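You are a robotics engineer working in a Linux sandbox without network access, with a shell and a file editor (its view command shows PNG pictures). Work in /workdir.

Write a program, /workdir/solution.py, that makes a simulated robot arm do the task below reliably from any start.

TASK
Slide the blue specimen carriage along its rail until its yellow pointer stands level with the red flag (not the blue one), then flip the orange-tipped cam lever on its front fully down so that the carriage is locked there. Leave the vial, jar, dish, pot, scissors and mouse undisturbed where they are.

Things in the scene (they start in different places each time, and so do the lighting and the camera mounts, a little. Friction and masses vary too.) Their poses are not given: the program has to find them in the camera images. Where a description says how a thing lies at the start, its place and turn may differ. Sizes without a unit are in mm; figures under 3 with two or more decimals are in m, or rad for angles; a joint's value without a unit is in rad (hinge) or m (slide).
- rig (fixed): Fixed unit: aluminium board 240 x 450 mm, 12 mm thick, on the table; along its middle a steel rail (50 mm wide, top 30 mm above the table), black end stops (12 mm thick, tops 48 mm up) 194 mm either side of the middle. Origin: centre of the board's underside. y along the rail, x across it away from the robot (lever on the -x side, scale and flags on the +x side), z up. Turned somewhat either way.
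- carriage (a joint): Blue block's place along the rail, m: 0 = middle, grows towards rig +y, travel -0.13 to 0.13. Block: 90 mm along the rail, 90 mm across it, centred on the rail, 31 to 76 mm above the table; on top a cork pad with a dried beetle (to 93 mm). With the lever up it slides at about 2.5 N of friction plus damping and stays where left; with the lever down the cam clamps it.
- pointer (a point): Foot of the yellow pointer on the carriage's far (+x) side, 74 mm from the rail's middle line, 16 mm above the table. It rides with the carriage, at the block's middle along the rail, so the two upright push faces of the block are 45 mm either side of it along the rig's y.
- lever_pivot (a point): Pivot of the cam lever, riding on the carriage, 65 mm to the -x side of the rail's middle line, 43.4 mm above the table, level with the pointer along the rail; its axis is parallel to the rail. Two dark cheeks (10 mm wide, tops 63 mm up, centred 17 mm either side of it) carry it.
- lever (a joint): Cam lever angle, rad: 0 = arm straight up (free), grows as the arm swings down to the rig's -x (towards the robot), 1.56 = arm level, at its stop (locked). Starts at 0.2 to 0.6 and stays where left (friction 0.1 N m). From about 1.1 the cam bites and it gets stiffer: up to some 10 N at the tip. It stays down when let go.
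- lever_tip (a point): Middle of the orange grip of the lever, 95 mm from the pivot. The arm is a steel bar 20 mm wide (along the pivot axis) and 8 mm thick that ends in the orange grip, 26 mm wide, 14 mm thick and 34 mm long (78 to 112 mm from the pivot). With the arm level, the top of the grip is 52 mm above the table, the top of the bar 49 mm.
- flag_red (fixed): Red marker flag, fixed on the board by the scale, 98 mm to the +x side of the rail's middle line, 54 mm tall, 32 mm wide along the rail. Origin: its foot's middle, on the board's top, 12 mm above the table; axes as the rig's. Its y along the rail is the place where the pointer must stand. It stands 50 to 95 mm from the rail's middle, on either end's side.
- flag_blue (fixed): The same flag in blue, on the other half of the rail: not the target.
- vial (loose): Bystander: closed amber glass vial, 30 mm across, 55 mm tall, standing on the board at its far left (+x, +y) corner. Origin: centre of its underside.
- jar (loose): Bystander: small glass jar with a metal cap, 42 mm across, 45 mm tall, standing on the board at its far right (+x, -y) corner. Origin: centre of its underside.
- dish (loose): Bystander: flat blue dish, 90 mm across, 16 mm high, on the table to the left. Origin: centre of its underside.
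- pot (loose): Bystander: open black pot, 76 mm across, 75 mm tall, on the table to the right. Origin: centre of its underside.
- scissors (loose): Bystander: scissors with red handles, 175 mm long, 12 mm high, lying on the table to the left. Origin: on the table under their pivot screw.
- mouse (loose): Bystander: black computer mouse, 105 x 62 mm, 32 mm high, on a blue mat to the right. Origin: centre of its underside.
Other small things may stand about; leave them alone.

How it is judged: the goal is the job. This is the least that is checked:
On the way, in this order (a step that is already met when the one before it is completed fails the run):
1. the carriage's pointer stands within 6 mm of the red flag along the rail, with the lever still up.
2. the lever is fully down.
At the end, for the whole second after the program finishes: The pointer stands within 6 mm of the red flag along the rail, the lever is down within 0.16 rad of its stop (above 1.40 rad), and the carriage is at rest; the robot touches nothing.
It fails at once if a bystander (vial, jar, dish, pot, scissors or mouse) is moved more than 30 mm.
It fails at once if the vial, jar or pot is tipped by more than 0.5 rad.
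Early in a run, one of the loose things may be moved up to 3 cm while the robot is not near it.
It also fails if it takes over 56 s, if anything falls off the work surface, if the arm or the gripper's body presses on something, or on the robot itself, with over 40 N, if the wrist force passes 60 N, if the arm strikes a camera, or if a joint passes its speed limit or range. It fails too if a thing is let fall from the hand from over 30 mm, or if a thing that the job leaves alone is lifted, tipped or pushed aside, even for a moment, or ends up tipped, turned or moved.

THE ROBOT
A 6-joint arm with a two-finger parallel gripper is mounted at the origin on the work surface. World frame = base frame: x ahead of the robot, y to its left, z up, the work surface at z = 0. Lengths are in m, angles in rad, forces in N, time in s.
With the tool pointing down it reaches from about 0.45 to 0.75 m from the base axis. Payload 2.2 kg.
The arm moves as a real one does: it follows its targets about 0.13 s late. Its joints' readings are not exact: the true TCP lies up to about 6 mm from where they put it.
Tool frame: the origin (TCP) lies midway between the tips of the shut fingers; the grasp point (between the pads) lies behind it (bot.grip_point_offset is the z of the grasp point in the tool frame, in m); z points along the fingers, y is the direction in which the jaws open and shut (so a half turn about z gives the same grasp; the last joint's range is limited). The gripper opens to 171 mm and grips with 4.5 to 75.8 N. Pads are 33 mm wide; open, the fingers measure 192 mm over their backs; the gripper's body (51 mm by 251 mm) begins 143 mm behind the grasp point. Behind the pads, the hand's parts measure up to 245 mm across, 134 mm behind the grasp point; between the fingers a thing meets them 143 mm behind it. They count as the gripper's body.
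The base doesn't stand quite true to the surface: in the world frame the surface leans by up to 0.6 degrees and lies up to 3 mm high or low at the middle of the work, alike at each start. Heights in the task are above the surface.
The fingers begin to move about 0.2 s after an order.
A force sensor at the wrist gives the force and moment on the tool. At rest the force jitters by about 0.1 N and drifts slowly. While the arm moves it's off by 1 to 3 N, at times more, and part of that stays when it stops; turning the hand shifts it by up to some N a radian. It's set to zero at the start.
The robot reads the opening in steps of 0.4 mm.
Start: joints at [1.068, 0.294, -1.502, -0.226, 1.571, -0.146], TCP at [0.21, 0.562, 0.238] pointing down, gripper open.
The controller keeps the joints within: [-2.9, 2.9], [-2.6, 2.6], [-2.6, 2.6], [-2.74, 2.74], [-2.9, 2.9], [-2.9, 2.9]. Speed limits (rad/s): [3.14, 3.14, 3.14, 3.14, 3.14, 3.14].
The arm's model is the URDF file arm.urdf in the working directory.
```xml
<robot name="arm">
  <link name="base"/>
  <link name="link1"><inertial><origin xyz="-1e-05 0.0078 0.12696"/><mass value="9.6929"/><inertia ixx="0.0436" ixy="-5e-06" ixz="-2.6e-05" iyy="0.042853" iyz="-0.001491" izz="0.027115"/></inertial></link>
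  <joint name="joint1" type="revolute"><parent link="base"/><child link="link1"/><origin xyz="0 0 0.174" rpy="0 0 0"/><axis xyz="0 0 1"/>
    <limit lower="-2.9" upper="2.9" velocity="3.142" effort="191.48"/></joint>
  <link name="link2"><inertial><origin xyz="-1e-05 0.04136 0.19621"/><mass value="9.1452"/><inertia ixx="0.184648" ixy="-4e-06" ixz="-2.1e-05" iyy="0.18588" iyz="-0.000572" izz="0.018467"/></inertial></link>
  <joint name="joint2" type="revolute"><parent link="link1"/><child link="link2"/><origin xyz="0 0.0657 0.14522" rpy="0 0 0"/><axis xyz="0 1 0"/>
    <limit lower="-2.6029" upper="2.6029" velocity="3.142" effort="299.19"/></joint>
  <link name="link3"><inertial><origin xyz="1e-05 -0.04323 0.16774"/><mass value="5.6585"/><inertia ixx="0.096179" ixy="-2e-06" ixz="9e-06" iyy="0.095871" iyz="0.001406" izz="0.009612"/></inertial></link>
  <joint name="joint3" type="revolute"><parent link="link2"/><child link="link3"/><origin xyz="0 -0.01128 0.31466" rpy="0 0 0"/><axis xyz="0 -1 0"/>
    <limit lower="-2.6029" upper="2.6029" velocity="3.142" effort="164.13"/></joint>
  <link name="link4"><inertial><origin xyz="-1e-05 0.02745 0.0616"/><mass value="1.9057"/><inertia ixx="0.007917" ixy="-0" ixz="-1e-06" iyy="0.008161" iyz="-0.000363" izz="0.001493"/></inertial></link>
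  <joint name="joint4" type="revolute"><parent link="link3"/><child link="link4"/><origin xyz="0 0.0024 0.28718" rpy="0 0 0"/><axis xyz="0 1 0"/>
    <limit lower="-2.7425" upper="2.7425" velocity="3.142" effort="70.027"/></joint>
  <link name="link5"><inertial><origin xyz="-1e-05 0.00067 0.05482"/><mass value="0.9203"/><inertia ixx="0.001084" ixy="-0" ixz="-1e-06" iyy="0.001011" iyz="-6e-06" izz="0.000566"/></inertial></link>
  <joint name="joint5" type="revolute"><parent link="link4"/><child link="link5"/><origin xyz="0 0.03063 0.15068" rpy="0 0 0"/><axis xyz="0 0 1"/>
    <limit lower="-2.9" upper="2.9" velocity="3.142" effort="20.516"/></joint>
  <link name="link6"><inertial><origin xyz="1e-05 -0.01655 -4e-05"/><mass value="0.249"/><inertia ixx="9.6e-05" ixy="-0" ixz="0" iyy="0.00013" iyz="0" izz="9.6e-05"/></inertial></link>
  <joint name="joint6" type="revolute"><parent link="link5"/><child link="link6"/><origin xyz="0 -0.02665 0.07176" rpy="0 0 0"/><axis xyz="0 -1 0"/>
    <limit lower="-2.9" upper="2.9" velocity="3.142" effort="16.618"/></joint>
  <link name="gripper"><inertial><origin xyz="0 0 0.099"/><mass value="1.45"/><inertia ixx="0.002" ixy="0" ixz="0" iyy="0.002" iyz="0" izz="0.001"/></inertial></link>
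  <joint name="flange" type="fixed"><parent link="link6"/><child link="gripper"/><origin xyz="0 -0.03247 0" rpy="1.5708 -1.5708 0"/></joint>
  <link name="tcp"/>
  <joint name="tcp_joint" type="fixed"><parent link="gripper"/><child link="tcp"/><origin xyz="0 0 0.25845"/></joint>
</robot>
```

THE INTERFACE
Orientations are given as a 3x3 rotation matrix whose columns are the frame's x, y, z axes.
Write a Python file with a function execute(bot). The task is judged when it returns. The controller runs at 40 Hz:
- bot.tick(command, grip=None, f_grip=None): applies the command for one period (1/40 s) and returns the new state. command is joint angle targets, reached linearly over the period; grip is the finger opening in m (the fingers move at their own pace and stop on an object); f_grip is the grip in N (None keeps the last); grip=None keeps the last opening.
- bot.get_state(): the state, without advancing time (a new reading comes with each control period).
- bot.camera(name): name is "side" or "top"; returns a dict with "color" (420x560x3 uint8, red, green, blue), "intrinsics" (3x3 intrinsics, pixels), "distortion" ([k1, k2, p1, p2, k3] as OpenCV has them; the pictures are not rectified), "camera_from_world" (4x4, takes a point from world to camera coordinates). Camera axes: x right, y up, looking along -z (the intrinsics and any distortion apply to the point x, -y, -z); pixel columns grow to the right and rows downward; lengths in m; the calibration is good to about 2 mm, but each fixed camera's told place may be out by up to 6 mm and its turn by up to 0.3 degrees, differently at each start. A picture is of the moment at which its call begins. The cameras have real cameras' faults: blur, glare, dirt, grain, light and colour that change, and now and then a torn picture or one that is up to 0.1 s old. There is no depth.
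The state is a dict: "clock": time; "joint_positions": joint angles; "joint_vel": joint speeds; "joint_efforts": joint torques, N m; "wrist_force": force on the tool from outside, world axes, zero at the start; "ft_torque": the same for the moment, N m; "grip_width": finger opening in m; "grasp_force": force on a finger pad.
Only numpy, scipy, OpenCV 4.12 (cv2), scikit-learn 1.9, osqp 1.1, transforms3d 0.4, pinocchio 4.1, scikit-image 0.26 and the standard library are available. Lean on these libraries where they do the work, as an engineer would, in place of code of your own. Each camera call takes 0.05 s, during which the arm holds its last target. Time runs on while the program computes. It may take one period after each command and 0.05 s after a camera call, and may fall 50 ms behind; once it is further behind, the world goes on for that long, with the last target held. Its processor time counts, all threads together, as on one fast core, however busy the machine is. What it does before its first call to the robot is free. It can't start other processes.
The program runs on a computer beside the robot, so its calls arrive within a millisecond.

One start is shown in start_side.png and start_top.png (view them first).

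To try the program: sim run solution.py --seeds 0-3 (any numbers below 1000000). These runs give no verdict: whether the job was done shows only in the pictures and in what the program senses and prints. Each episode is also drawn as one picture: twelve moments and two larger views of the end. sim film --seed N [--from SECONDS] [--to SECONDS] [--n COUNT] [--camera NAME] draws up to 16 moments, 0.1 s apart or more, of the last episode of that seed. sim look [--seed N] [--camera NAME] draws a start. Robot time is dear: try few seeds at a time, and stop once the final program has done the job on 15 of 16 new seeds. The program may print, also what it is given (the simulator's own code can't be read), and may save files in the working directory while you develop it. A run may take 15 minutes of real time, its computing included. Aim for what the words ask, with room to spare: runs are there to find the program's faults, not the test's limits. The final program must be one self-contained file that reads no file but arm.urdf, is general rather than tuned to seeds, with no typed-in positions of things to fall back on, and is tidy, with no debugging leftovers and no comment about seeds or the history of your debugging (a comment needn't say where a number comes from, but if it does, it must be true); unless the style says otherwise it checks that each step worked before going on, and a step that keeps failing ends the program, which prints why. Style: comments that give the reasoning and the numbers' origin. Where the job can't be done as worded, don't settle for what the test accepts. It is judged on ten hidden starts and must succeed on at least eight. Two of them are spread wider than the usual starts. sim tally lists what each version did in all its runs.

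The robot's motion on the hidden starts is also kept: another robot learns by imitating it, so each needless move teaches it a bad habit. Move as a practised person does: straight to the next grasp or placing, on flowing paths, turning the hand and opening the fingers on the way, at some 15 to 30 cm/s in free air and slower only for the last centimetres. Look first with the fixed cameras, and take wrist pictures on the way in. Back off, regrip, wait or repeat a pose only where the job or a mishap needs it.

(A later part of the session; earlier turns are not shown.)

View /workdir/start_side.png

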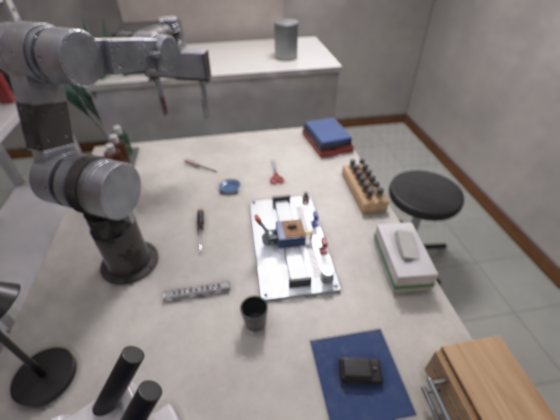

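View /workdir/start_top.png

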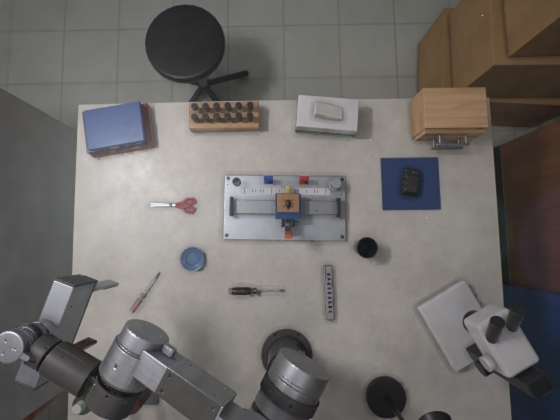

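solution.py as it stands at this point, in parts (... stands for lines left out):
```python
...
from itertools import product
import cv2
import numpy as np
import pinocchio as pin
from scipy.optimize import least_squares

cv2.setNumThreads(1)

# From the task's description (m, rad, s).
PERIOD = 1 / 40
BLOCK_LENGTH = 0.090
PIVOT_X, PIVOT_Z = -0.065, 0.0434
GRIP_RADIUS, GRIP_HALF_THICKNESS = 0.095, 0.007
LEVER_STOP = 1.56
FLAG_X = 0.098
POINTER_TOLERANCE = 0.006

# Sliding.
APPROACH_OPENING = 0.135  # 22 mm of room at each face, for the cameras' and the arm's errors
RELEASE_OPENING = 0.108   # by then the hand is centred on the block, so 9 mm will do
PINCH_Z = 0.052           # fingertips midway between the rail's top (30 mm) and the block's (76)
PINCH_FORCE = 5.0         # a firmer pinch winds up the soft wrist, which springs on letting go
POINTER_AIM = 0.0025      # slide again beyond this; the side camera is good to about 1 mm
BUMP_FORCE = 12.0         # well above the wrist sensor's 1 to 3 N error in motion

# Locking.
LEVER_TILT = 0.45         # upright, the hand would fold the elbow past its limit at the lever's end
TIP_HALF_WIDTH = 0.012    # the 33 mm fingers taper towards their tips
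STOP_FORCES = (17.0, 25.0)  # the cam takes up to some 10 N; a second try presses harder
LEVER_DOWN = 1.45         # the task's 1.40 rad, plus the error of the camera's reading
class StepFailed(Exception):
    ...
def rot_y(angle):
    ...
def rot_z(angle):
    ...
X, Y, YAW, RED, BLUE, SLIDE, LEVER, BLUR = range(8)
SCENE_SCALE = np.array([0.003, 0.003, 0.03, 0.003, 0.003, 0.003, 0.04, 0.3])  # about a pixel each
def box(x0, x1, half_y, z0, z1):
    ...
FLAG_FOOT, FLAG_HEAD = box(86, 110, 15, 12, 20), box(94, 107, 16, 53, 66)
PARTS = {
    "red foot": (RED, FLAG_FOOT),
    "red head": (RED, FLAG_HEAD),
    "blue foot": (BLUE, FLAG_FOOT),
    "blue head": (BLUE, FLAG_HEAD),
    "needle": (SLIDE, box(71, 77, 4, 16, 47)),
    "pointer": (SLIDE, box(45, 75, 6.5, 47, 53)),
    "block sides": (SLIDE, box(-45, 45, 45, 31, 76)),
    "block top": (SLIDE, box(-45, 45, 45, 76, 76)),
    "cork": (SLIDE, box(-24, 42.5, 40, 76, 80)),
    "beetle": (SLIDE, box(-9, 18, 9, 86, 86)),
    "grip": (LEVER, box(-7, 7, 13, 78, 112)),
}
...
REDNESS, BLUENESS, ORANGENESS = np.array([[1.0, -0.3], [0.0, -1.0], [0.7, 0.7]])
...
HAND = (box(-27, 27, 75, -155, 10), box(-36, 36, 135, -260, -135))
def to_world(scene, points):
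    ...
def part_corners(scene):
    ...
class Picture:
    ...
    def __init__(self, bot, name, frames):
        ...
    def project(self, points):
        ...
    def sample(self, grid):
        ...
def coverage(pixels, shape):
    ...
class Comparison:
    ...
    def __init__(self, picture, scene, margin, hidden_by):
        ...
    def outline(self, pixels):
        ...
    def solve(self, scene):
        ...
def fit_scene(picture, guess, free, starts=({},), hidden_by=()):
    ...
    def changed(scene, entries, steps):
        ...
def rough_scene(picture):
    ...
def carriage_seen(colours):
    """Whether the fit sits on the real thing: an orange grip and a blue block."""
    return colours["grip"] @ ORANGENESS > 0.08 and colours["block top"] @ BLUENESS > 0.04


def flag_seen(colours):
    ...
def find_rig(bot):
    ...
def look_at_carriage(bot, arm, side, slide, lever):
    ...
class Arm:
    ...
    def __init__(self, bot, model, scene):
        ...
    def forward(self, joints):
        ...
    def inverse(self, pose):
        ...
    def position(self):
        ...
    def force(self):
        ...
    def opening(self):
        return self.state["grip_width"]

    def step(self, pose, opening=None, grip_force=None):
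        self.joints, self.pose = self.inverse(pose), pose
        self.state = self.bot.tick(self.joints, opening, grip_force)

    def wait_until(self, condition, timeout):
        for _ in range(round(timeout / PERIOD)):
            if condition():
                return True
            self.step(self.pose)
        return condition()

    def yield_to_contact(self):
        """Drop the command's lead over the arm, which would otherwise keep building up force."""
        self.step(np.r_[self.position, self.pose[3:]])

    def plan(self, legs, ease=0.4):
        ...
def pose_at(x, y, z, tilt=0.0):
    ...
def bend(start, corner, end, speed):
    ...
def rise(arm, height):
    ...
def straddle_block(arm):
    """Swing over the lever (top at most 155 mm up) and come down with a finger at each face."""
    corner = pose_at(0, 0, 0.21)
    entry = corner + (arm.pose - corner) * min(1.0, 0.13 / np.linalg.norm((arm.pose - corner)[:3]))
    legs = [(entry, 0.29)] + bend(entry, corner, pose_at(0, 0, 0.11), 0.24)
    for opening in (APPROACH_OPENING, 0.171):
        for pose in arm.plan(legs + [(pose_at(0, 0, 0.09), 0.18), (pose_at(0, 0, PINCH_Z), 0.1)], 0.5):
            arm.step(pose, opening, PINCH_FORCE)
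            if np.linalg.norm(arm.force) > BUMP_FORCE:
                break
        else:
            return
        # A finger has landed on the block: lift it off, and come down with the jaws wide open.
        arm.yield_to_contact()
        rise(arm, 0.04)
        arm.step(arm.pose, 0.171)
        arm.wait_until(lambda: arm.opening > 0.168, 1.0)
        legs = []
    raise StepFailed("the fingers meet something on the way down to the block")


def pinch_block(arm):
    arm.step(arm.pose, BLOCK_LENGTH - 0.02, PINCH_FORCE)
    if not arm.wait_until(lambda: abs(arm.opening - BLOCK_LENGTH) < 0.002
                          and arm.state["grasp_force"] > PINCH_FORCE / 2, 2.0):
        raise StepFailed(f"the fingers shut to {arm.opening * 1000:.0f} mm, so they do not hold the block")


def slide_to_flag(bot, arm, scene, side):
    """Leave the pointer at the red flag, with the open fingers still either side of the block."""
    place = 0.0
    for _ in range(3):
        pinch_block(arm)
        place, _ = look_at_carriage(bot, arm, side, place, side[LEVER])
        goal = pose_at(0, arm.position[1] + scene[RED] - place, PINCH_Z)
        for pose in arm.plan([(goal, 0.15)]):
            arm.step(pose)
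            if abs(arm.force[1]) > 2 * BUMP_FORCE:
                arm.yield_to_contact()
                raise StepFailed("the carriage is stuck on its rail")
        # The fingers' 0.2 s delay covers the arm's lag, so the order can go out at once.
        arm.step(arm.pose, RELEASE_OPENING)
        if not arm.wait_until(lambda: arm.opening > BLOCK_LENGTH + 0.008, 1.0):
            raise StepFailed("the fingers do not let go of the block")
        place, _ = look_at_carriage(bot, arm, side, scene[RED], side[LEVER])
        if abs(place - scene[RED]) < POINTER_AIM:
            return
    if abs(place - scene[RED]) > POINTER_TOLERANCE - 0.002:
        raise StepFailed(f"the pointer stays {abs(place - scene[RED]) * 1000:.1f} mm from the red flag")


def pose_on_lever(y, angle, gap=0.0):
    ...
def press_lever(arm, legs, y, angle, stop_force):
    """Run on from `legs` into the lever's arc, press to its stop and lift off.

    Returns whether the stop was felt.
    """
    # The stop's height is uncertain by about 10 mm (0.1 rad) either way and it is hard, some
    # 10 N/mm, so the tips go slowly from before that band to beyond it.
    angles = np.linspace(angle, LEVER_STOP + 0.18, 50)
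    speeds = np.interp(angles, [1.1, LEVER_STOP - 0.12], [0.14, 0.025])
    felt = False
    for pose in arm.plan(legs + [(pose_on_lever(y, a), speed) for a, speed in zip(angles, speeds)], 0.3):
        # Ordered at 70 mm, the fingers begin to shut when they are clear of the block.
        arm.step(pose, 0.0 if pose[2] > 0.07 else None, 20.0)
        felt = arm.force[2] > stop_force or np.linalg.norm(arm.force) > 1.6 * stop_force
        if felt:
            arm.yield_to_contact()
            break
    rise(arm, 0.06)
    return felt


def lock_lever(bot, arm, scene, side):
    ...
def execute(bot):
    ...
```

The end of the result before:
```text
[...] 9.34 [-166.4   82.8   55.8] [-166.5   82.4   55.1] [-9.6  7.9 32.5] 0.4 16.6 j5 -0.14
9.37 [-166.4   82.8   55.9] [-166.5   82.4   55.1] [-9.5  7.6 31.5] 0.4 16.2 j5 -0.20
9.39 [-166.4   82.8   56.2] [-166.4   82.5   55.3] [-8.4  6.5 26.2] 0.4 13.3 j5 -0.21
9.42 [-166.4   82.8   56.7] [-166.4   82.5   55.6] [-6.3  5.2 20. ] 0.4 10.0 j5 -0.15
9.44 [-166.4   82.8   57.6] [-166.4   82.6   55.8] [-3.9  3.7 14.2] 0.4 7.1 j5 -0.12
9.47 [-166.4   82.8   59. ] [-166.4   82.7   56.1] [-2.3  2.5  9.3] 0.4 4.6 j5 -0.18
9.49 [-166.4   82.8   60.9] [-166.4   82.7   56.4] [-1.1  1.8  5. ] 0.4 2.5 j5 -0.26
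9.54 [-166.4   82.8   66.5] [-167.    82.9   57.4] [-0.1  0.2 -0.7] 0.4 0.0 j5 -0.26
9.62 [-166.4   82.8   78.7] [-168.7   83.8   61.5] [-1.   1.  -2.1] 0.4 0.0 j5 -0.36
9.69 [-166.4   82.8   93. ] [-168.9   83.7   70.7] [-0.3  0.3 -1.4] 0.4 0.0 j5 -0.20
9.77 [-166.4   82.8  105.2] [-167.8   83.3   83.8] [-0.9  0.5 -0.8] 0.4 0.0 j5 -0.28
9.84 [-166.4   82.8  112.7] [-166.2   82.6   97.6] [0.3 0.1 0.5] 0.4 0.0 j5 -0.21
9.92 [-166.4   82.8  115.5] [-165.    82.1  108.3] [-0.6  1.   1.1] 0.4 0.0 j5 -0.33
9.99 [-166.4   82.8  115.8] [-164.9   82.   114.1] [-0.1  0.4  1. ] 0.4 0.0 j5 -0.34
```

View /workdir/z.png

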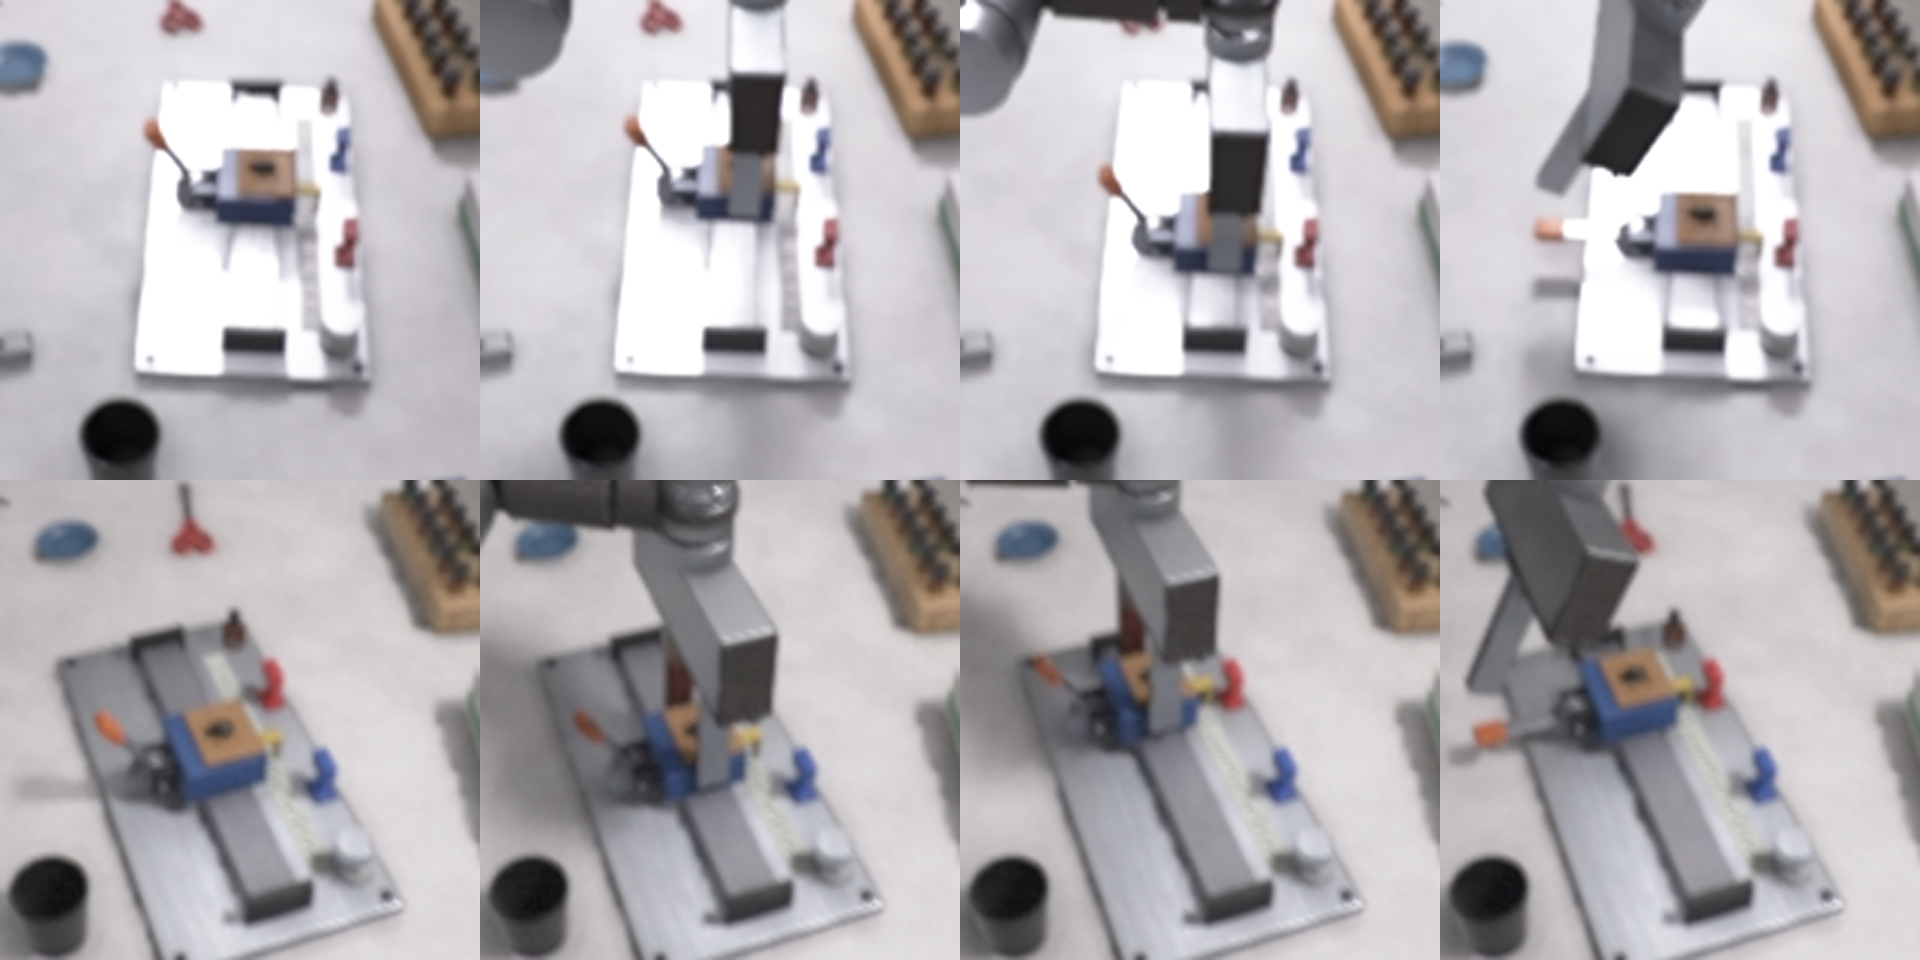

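```bash
cd /workdir; python3 - <<'E'
s=open('solution.py').read()
def R(a,b):
    global s
    assert s.count(a)==1,a
    s=s.replace(a,b)
R('''    """Whether the fit sits on the real thing: an orange grip and a blue block."""
    return colours["grip"] @ ORANGENESS > 0.08 and colours["block top"] @ BLUENESS > 0.04
''','''    """Whether the fit sits on the real thing: the orange grip and two more of its colours.

    Glare may wash out the others, or the hand hide them. Clearly seen, each scores 0.2 to 0.6.
    """
    others = [colours["block top"] @ BLUENESS, colours["block sides"] @ BLUENESS,
              colours["cork"] @ ORANGENESS, -colours["pointer"] @ BLUENESS]
    return colours["grip"] @ ORANGENESS > 0.06 and sorted(others)[-2] > 0.04
''')
R('''        """Drop the command's lead over the arm, which would otherwise keep building up force."""
        self.step(np.r_[self.position, self.pose[3:]])
''','''        """Take back the command's lead over the arm, which would go on building up force."""
        self.step(np.r_[self.position + [0.0, 0.0, 0.002], self.pose[3:]])
''')
R('''    def wait_until(self''','''    def hold(self, seconds):
        for _ in range(round(seconds / PERIOD)):
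            self.step(self.pose)

    def wait_until(self''')
R('''            arm.step(pose, opening, PINCH_FORCE)
''','''            # With their delay, the fingers start to shut only once they are beside the faces.
            arm.step(pose, opening if pose[2] > 0.068 else PINCH_OPENING, PINCH_FORCE)
''')
R('''        arm.yield_to_contact()
        rise(arm, 0.04)
        arm.step(arm.pose, 0.171)
''','''        arm.yield_to_contact()
        arm.step(arm.pose, FULL_OPENING)
        rise(arm, 0.04)
''')
R("arm.opening > 0.168","arm.opening > FULL_OPENING - 0.003")
R("(APPROACH_OPENING, 0.171)","(APPROACH_OPENING, FULL_OPENING)")
R("BLOCK_LENGTH = 0.090\n","FULL_OPENING = 0.171\nBLOCK_LENGTH = 0.090\n")
R("arm.step(arm.pose, BLOCK_LENGTH - 0.02, PINCH_FORCE)","arm.step(arm.pose, PINCH_OPENING, PINCH_FORCE)")
R("RELEASE_OPENING = ","PINCH_OPENING = 0.070     # narrower than the block, so that the fingers stop on it\nRELEASE_OPENING = ")
R('''so they do not hold the block")
''','''so they do not hold the block")
    arm.hold(0.1)  # the wrist springs back, and a picture may be this old
''')
R('''        goal = pose_at(0, arm.position[1] + scene[RED] - place, PINCH_Z)
''','''        distance = scene[RED] - place
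        goal = pose_at(0, arm.position[1] + distance - np.clip(distance / 10, -SPRING, SPRING), PINCH_Z)
''')
R("POINTER_AIM =","SPRING = 0.001            # how far that spring still carries the block after a long slide\nPOINTER_AIM =")
R("[0.14, 0.025]","[0.14, 0.022]")
open('solution.py','w').write(s)
E
sim run dev.py --seeds 0-3; sim run dev.py --seeds 9-12
```

```text
seed 0: ran (12.95 s, 0.45 s of it while the program computed)
  peaks (forces smoothed over 0.04 s; joint_speed as a share of its limit): {'wrist_N': 26.7, 'joint_speed': 0.39}
  printed:
    Locked: pointer +1.3 mm from the red flag, lever at 1.63 rad.
    T 9.6 flag -64.8 lever0 0.60 yaw -0.24 looks [('2.6', '0.57', 'y -1.3'), ('-63.3', '0.57', 'y -69.3'), ('-63.5', '1.63', 'y -67.8')] TOP err 2.5 lever 1.61
    stop at [-166.7  -68.    55.8] F [-9.  -3.3 27.7]
seed 1: ran (12.7 s, 0.33 s of it while the program computed)
  peaks (forces smoothed over 0.04 s; joint_speed as a share of its limit): {'wrist_N': 26.68, 'joint_speed': 0.41}
  printed:
    Locked: pointer -0.7 mm from the red flag, lever at 1.55 rad.
    T 9.4 flag -94.7 lever0 0.38 yaw 0.22 looks [('7.0', '0.37', 'y -1.3'), ('-93.4', '0.37', 'y -103.8'), ('-95.4', '1.55', 'y -102.8')] TOP err -0.4 lever 1.62
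    stop at [-166.4 -102.2   55.5] F [-10.3   4.8  28.9]
seed 2: ran (13.82 s, 0.57 s of it while the program computed)
  peaks (forces smoothed over 0.04 s; joint_speed as a share of its limit): {'wrist_N': 28.82, 'joint_speed': 0.39}
  printed:
    Stopped: the side camera has lost sight of the carriage.
    T 10.3 flag -68.3 lever0 0.56 yaw -0.21 looks [('8.8', '0.59', 'y -1.1'), ('-68.4', '0.58', 'y -79.1')] TOP err -2.0 lever 1.64
    stop at [-167.5  -76.9   55.7] F [-13.1   0.8  29.9]
seed 3: ran (14.33 s, 0.63 s of it while the program computed)
  peaks (forces smoothed over 0.04 s; joint_speed as a share of its limit): {'wrist_N': 28.16, 'joint_speed': 0.38}
  printed:
    Stopped: the side camera has lost sight of the carriage.
    T 10.6 flag -97.0 lever0 0.48 yaw 0.04 looks [('-1.3', '0.48', 'y 0.6'), ('-94.5', '0.48', 'y -94.3')] TOP err 0.3 lever 1.58
    stop at [-167.   -94.9   55.3] F [-10.4   6.7  28.9]
seed 0 drawn, picture: /workdir/pics/film_27_0.png
seed 1 drawn, picture: /workdir/pics/film_27_1.png
seed 2 drawn, picture: /workdir/pics/film_27_2.png
seed 3 drawn, picture: /workdir/pics/film_27_3.png
4 run
seed 9: ran (12.45 s, 0.35 s of it while the program computed)
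  peaks (forces smoothed over 0.04 s; joint_speed as a share of its limit): {'wrist_N': 28.86, 'joint_speed': 0.46}
  printed:
    Locked: pointer +0.3 mm from the red flag, lever at 1.52 rad.
    T 9.4 flag 77.8 lever0 0.25 yaw 0.14 looks [('2.7', '0.24', 'y -1.5'), ('78.2', '0.25', 'y 73.9'), ('78.1', '1.52', 'y 73.4')] TOP err -0.6 lever 1.58
    stop at [-167.3   73.4   55.5] F [-12.1   0.1  30.7]
seed 10: ran (13.2 s, 0.28 s of it while the program computed)
  peaks (forces smoothed over 0.04 s; joint_speed as a share of its limit): {'wrist_N': 24.62, 'joint_speed': 0.42}
  printed:
    Locked: pointer -0.2 mm from the red flag, lever at 2.06 rad.
    T 9.7 flag -44.8 lever0 0.36 yaw -0.17 looks [('7.2', '0.37', 'y -1.0'), ('-42.9', '0.37', 'y -53.2'), ('-44.9', '2.06', 'y -52.5')] TOP err -0.0 lever 1.58
    stop at [-166.6  -52.    55.6] F [-8.8  3.7 26.7]
seed 11: ran (13.8 s, 0.3 s of it while the program computed)
  peaks (forces smoothed over 0.04 s; joint_speed as a share of its limit): {'wrist_N': 24.33, 'joint_speed': 0.37}
  printed:
    Locked: pointer +0.1 mm from the red flag, lever at 1.56 rad.
    T 10.9 flag 100.5 lever0 0.56 yaw -0.23 looks [('3.5', '0.59', 'y -1.3'), ('97.3', '0.58', 'y 97.0'), ('98.1', '0.57', 'y 94.7'), ('99.2', '0.57', 'y 98.3'), ('100.6', '1.56', 'y 98.4')] TOP err 0.1 lever 1.58
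    stop at [-165.5   97.8   55.7] F [-5.  -4.9 27.2]
seed 12: ran (13.41 s, 0.38 s of it while the program computed)
  peaks (forces smoothed over 0.04 s; joint_speed as a share of its limit): {'wrist_N': 25.17, 'joint_speed': 0.45}
  printed:
    Locked: pointer +1.4 mm from the red flag, lever at 1.57 rad.
    T 10.3 flag -70.2 lever0 0.25 yaw -0.16 looks [('4.1', '0.25', 'y -1.1'), ('-65.7', '0.26', 'y -74.2'), ('-68.4', '0.26', 'y -73.6'), ('-69.3', '0.26', 'y -77.5'), ('-68.8', '1.57', 'y -75.7')] TOP err 1.2 lever 1.55
    stop at [-165.8  -75.8   55.7] F [-8.  -3.7 28.4]
seed 9 drawn, picture: /workdir/pics/film_31_9.png
seed 10 drawn, picture: /workdir/pics/film_31_10.png
seed 11 drawn, picture: /workdir/pics/film_31_11.png
seed 12 drawn, picture: /workdir/pics/film_31_12.png
4 run
```

```bash
cd /workdir; cat > an4.py <<'E'
import pickle,sys,cv2,glob,numpy as np,solution as S,pinocchio as pin
np.set_printoptions(precision=2,suppress=True,linewidth=200)
M=pin.buildModelFromUrdf('arm.urdf')
class B:
    def __init__(s,c,st=None): s.c=c; s.st=st
    def camera(s,n): return s.c
    def get_state(s): return s.st
rows=[]
for f in sys.argv[1:]:
    d=pickle.load(open(f,'rb')); side=d['side']; sc=d['sc']; print(f,'flag %.1f side %.1f'%(sc[3]*1e3,side[3]*1e3)); ims=[]; seen=set(); kk=d['F'][:,2].argmax()
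    for n,i,c in d['C']:
        if n!='side' or i in seen or i==0: continue
        first=not seen; seen.add(i); st=d['L'][i-1][1]; arm=S.Arm(B(c,st),M,sc)
        g=side.copy(); g[S.SLIDE]=0 if first else sc[3]; g[S.LEVER]=1.56 if i>kk else side[S.LEVER]
        p,R=arm.forward(st['joint_positions']); hand=[x@R.T+p for x in S.HAND]; pic=S.Picture(B(c),'side',1)
        r,col=S.fit_scene(pic,g,[S.SLIDE,S.LEVER],[{S.SLIDE:x} for x in np.arange(-.016,.017,.008)],hand)
        print('  ',i,'%.1f %.2f'%(r[5]*1e3,r[6]),{k:v.round(2).tolist() for k,v in col.items() if k in('grip','cork','block top','block sides','pointer')})
        u=pic.project(S.to_world(r,np.array([[-.03,r[5],.07]])))[0].astype(int); lo=u-[50,45]; Z=5
        im=cv2.resize(c['color'][lo[1]:lo[1]+75,lo[0]:lo[0]+95,::-1],None,fx=Z,fy=Z,interpolation=2)
        for q in list(S.part_corners(r))+hand: cv2.polylines(im,[cv2.convexHull(((pic.project(q)-lo+.5)*Z).astype(np.int32))],True,(0,255,0),1)
        ims.append(im)
    ims=[ims[0],ims[1],ims[-1]]; rows.append(np.hstack(ims))
cv2.imwrite('z.png',np.vstack(rows))
E
ls logs; python3 an4.py logs/d_595_-2.pkl logs/d_594_-2.pkl logs/d_556* logs/d_54[12]_-* logs/d_56* logs/d_522_2* 2>&1 || ls logs
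```

```text
d_512_-98.pkl
d_522_203.pkl
d_522_81.pkl
d_541_-66.pkl
d_543_167.pkl
d_556_-48.pkl
d_569_90.pkl
d_590_63.pkl
d_594_-2.pkl
e1_596.pkl
Traceback (most recent call last):
  File "/workdir/an4.py", line 10, in <module>
    d=pickle.load(open(f,'rb')); side=d['side']; sc=d['sc']; print(f,'flag %.1f side %.1f'%(sc[3]*1e3,side[3]*1e3)); ims=[]; seen=set(); kk=d['F'][:,2].argmax()
                  ~~~~^^^^^^^^
FileNotFoundError: [Errno 2] No such file or directory: 'logs/d_595_-2.pkl'
d_512_-98.pkl
d_522_203.pkl
d_522_81.pkl
d_541_-66.pkl
d_543_167.pkl
d_556_-48.pkl
d_569_90.pkl
d_590_63.pkl
d_594_-2.pkl
e1_596.pkl
```

```bash
cd /workdir; python3 an4.py logs/d_594_-2.pkl logs/d_556* logs/d_541_-* logs/d_569* logs/d_522_2* logs/d_543*
```

View /workdir/z.png

```text
logs/d_594_-2.pkl flag -68.3 side -68.6
   158 8.8 0.59 {'pointer': [0.08, 0.26], 'block sides': [-0.02, -0.1], 'block top': [-0.02, -0.07], 'cork': [0.18, 0.32], 'grip': [0.19, 0.16]}
   207 -68.4 0.58 {'pointer': [0.09, 0.26], 'block sides': [-0.01, -0.08], 'block top': [-0.01, -0.07], 'cork': [0.06, 0.09], 'grip': [0.18, 0.15]}
   365 -70.4 1.67 {'pointer': [0.1, 0.27], 'block sides': [-0.02, -0.11], 'block top': [-0.02, -0.1], 'cork': [0.15, 0.17], 'grip': [0.03, 0.01]}
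logs/d_556_-48.pkl flag -97.0 side -97.4
   161 -1.3 0.48 {'pointer': [0.19, 0.39], 'block sides': [-0.01, -0.07], 'block top': [-0.05, -0.19], 'cork': [0.11, 0.44], 'grip': [0.22, 0.19]}
   215 -94.5 0.48 {'pointer': [0.0, 0.0], 'block sides': [0.01, -0.06], 'block top': [-0.05, -0.19], 'cork': [-0.0, -0.0], 'grip': [0.24, 0.2]}
   374 -94.5 1.71 {'pointer': [0.05, 0.18], 'block sides': [-0.01, -0.08], 'block top': [-0.09, -0.27], 'cork': [0.17, 0.22], 'grip': [-0.01, 0.02]}
logs/d_541_-66.pkl flag -44.8 side -45.8
   162 7.2 0.37 {'pointer': [0.05, 0.41], 'block sides': [-0.05, -0.16], 'block top': [-0.15, -0.43], 'cork': [0.33, 0.66], 'grip': [0.26, 0.21]}
   204 -42.9 0.37 {'pointer': [0.04, 0.36], 'block sides': [-0.04, -0.13], 'block top': [-0.17, -0.49], 'cork': [0.31, 0.18], 'grip': [0.24, 0.19]}
   361 -44.9 2.06 {'pointer': [0.05, 0.42], 'block sides': [-0.04, -0.1], 'block top': [-0.12, -0.34], 'cork': [0.21, 0.32], 'grip': [0.03, 0.07]}
logs/d_569_90.pkl flag 100.5 side 101.3
   146 3.5 0.59 {'pointer': [0.02, 0.35], 'block sides': [-0.07, -0.18], 'block top': [-0.08, -0.2], 'cork': [0.09, 0.12], 'grip': [0.26, 0.22]}
   200 97.3 0.58 {'pointer': [0.04, 0.35], 'block sides': [-0.08, -0.21], 'block top': [-0.11, -0.31], 'cork': [0.11, 0.16], 'grip': [0.21, 0.17]}
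   219 97.9 0.57 {'pointer': [0.06, 0.45], 'block sides': [-0.1, -0.26], 'block top': [-0.14, -0.38], 'cork': [0.14, 0.2], 'grip': [0.28, 0.23]}
   248 99.2 0.57 {'pointer': [0.04, 0.34], 'block sides': [-0.08, -0.22], 'block top': [-0.11, -0.33], 'cork': [0.13, 0.18], 'grip': [0.24, 0.19]}
   406 100.6 1.56 {'pointer': [0.04, 0.44], 'block sides': [-0.1, -0.28], 'block top': [-0.09, -0.28], 'cork': [0.15, 0.22], 'grip': [0.26, 0.2]}
logs/d_522_203.pkl flag -70.2 side -70.5
   130 4.1 0.25 {'pointer': [0.11, 0.64], 'block sides': [-0.11, -0.27], 'block top': [-0.1, -0.25], 'cork': [0.22, 0.27], 'grip': [0.41, 0.38]}
   177 -65.7 0.26 {'pointer': [0.1, 0.52], 'block sides': [-0.1, -0.27], 'block top': [-0.1, -0.25], 'cork': [0.25, 0.32], 'grip': [0.4, 0.38]}
   197 -68.4 0.26 {'pointer': [0.11, 0.63], 'block sides': [-0.11, -0.3], 'block top': [-0.12, -0.32], 'cork': [0.29, 0.37], 'grip': [0.48, 0.46]}
   226 -69.3 0.26 {'pointer': [0.09, 0.53], 'block sides': [-0.09, -0.25], 'block top': [-0.1, -0.25], 'cork': [0.25, 0.32], 'grip': [0.41, 0.4]}
   382 -68.8 1.57 {'pointer': [0.11, 0.56], 'block sides': [-0.11, -0.28], 'block top': [-0.1, -0.29], 'cork': [0.27, 0.31], 'grip': [0.21, 0.18]}
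logs/d_543_167.pkl flag -94.7 side -95.1
   135 7.0 0.37 {'pointer': [0.04, 0.28], 'block sides': [-0.06, -0.18], 'block top': [-0.14, -0.39], 'cork': [0.34, 0.78], 'grip': [0.39, 0.33]}
   191 -93.4 0.37 {'pointer': [0.07, 0.47], 'block sides': [-0.05, -0.15], 'block top': [-0.17, -0.46], 'cork': [-0.04, 0.16], 'grip': [0.42, 0.36]}
   349 -95.4 1.55 {'pointer': [0.04, 0.71], 'block sides': [-0.04, -0.14], 'block top': [-0.14, -0.4], 'cork': [0.22, 0.3], 'grip': [0.21, 0.17]}
```

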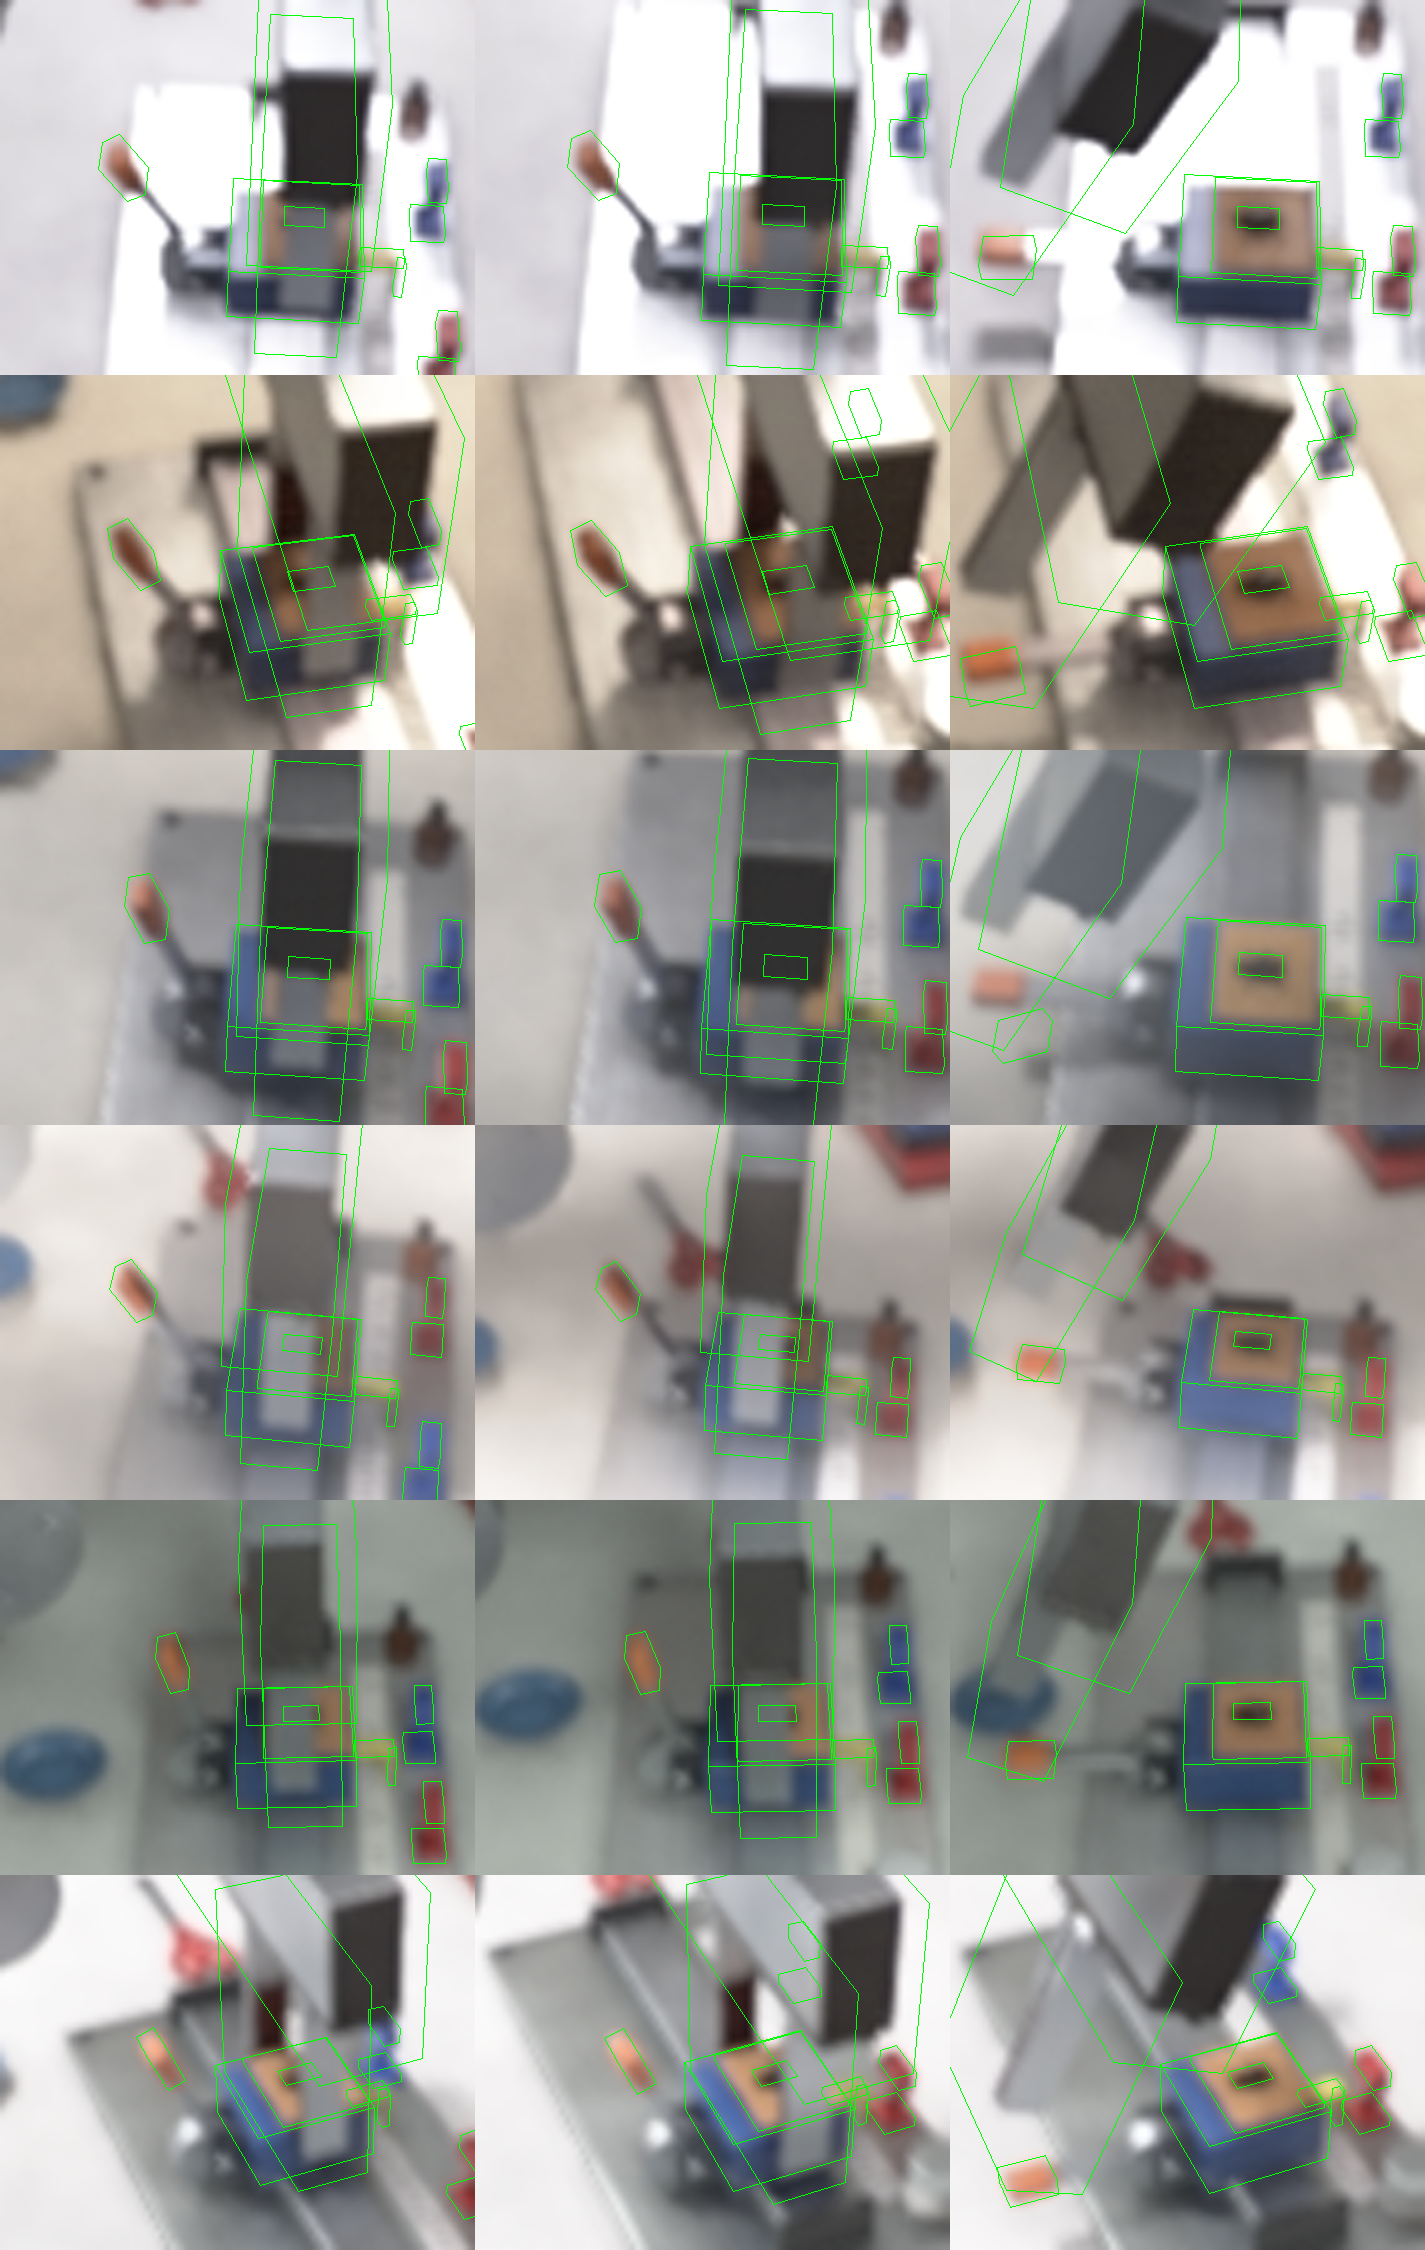

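```bash
cd /workdir; python3 - <<'E'
import pickle,glob,numpy as np
np.set_printoptions(precision=1,suppress=True,linewidth=200)
for f in sorted(glob.glob('logs/d_*')):
    d=pickle.load(open(f,'rb')); E=d['E']; i,j=E[0][0],E[1][0]; W=np.array([s['grip_width'] for _,s in d['L']]); k=j-1
    while W[k]>.0906:k-=1
    sg=np.sign(d['sc'][3]); y=d['P'][:,1]*1e3; j5=[s['joint_efforts'][4] for _,s in d['L']]
    print(f[5:14],'dir',sg,'y0 %.1f'%y[i-1],'F0',d['F'][i-1],'j5 %.1f'%j5[i-1],'| lag %.1f'%(sg*(y[k]-d['L'][k][0][1]*1e3)),'F',d['F'][k],'j5 %.1f'%(j5[k]*sg),'lunge %.1f'%(sg*(y[j-1]-y[k])),'block-hand travel %.1f'%(sg*((E[1][1][0]-E[0][1][0])*1e3-(y[k]-y[i-1]))),'last look-look2 %.1f'%(sg*(E[-1][1][0]-E[1][1][0])*1e3))
d=pickle.load(open('logs/d_522_203.pkl','rb'))
for i in range(112,180,2): w,s=d['L'][i]; print(i,w[:3]*1e3,d['P'][i]*1e3,d['F'][i],'%.1f %.1f j5 %.2f'%(s['grip_width']*1e3,s['grasp_force'],s['joint_efforts'][4]))
E
```

```text
d_512_-98 dir 1.0 y0 -1.5 F0 [-3.  -3.7  1.9] j5 0.4 | lag 1.0 F [-2.7 -2.4  6.6] j5 1.2 lunge 2.2 block-hand travel 0.2 last look-look2 0.0
d_522_203 dir -1.0 y0 -1.1 F0 [-0.3 -1.9  1. ] j5 1.0 | lag -2.9 F [-2.5  3.1  7.9] j5 1.1 lunge 2.8 block-hand travel -0.6 last look-look2 3.1
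d_522_81. dir 1.0 y0 -1.5 F0 [-1.8 -1.9  2.1] j5 1.0 | lag -0.8 F [-0.1 -3.   5.6] j5 1.2 lunge 2.1 block-hand travel 2.2 last look-look2 -0.1
d_541_-66 dir -1.0 y0 -1.0 F0 [-0.7 -0.5  1.6] j5 0.7 | lag -1.6 F [3.1 3.2 2.1] j5 1.6 lunge 2.9 block-hand travel 0.8 last look-look2 2.0
d_543_167 dir -1.0 y0 -1.3 F0 [-2.5 -0.9  1.5] j5 1.0 | lag -0.9 F [2.5 3.  2.3] j5 1.8 lunge 2.7 block-hand travel 0.6 last look-look2 2.0
d_556_-48 dir -1.0 y0 0.6 F0 [-2.1  1.2  3.7] j5 -1.0 | lag -0.8 F [-1.4  1.9  5.3] j5 0.7 lunge 0.9 block-hand travel -0.7 last look-look2 -0.0
d_569_90. dir 1.0 y0 -1.3 F0 [-0.3 -1.8  0.7] j5 1.0 | lag -0.2 F [ 5.2 -2.4  3.2] j5 1.7 lunge 2.5 block-hand travel -1.9 last look-look2 3.3
d_590_63. dir -1.0 y0 -1.3 F0 [ 2.6 -3.4 -0.3] j5 1.0 | lag -1.2 F [3.8 1.1 4.7] j5 1.3 lunge 2.8 block-hand travel 0.7 last look-look2 0.2
d_594_-2. dir -1.0 y0 -1.1 F0 [-1.2 -1.6  1.1] j5 0.8 | lag -0.5 F [3.7 2.1 2.4] j5 1.4 lunge 2.4 block-hand travel 1.6 last look-look2 -0.0
112 [ 0.   0.  52.5] [ 0.6 -0.6 57.2] [-0.5  0.5 -0.2] 130.0 0.0 j5 -0.04
114 [ 0.   0.  52.1] [ 0.4 -0.7 54.8] [-0.2  0.8 -0.5] 124.2 0.0 j5 -0.16
116 [ 0.  0. 52.] [ 0.4 -0.7 53.4] [-0.7  0.5 -0.2] 118.1 0.0 j5 -0.08
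118 [ 0.  0. 52.] [ 0.5 -0.6 52.9] [-0.6  0.5 -0.2] 112.0 0.0 j5 -0.04
120 [ 0.  0. 52.] [ 0.8 -0.4 52.9] [-0.4  0.9  0.2] 105.5 0.0 j5 -0.06
122 [ 0.  0. 52.] [ 1.  -1.  52.9] [-1.6 -3.   0.7] 99.4 1.7 j5 0.24
124 [ 0.  0. 52.] [ 1.1 -1.9 52.7] [-1.6 -4.5  1.8] 92.9 1.3 j5 0.90
126 [ 0.  0. 52.] [ 1.1 -1.2 52.8] [ 2.6 -0.7 -3.1] 90.4 5.7 j5 0.78
128 [ 0.  0. 52.] [ 1.2 -1.1 52.8] [ 0.8 -1.6 -0.2] 90.4 5.0 j5 1.00
130 [ 0. -0. 52.] [ 1.1 -0.9 52.8] [ 0.7 -1.9  0.7] 90.4 5.0 j5 1.19
132 [ 0.  -0.3 52. ] [ 1.1 -0.8 52.8] [ 0.7 -1.8  1.2] 90.4 5.0 j5 1.30
134 [ 0.  -1.4 52. ] [ 1.1 -0.7 52.8] [ 1.3 -1.7  0.9] 90.4 5.0 j5 1.39
136 [ 0.  -3.8 52. ] [ 1.1 -0.7 52.8] [ 1.5 -1.7  2.1] 90.4 5.0 j5 1.39
138 [ 0. -8. 52.] [ 1.1 -0.7 52.9] [3.1 1.  1.8] 90.4 5.0 j5 1.16
140 [  0.  -13.8  52. ] [ 0.8 -1.  52.9] [ 7.3  6.7 -2.3] 90.4 5.0 j5 -0.02
142 [  0.  -20.7  52. ] [ 0.7 -4.1 52.9] [ 6.4  5.8 -1.5] 90.4 5.0 j5 -0.06
144 [  0.  -28.1  52. ] [ 0.6 -9.  52.9] [ 5.5  6.  -0.5] 90.4 5.0 j5 -0.05
146 [  0.  -35.6  52. ] [  0.6 -15.1  52.9] [ 5.5  6.4 -1.2] 90.4 5.0 j5 -0.19
148 [  0.  -43.1  52. ] [  0.5 -22.   52.9] [ 4.3  5.8 -0.6] 90.4 5.0 j5 -0.25
150 [  0.  -50.6  52. ] [  0.4 -29.2  52.9] [ 4.8  5.3 -0.9] 90.4 5.0 j5 -0.28
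152 [  0.  -57.8  52. ] [  0.3 -36.5  52.9] [4.1 5.1 0.1] 90.4 5.0 j5 -0.33
154 [  0.  -64.1  52. ] [  0.3 -43.8  52.9] [2.6 5.2 1.2] 90.4 5.0 j5 -0.46
156 [  0. -69.  52.] [  0.2 -50.9  52.9] [2. 4. 2.] 90.4 5.0 j5 -0.53
158 [  0.  -72.1  52. ] [  0.1 -57.4  52.9] [1.2 3.5 3.3] 90.4 5.0 j5 -1.00
160 [  0.  -73.7  52. ] [  0.1 -62.9  52.9] [-0.5  2.9  4.8] 90.4 5.0 j5 -1.11
162 [  0.  -74.3  52. ] [  0.1 -66.9  52.9] [-1.3  2.6  5.7] 90.4 5.0 j5 -1.25
164 [  0.  -74.3  52. ] [  0.1 -69.5  52.8] [-1.6  2.6  7.1] 90.4 5.0 j5 -1.14
166 [  0.  -74.3  52. ] [  0.  -70.7  52.8] [-2.   3.   7.3] 90.4 5.0 j5 -1.07
168 [  0.  -74.3  52. ] [  0.  -71.2  52.8] [-2.2  3.1  7.5] 90.4 5.0 j5 -1.13
170 [  0.  -74.3  52. ] [  0.  -71.4  52.8] [-2.7  3.   7.9] 90.4 5.0 j5 -1.19
172 [  0.  -74.3  52. ] [  0.  -71.4  52.8] [-2.5  3.1  7.9] 90.4 5.0 j5 -1.08
174 [  0.  -74.3  52. ] [ -0.3 -72.8  52.1] [0.  2.  0.8] 92.9 0.1 j5 -0.49
176 [  0.  -74.3  52. ] [ -1.1 -74.2  51.2] [-0.6  0.1 -1.1] 98.3 0.0 j5 0.10
178 [  0.  -74.3  52. ] [ -0.7 -74.1  51.6] [0.  0.8 0.5] 106.6 0.0 j5 -0.14
```

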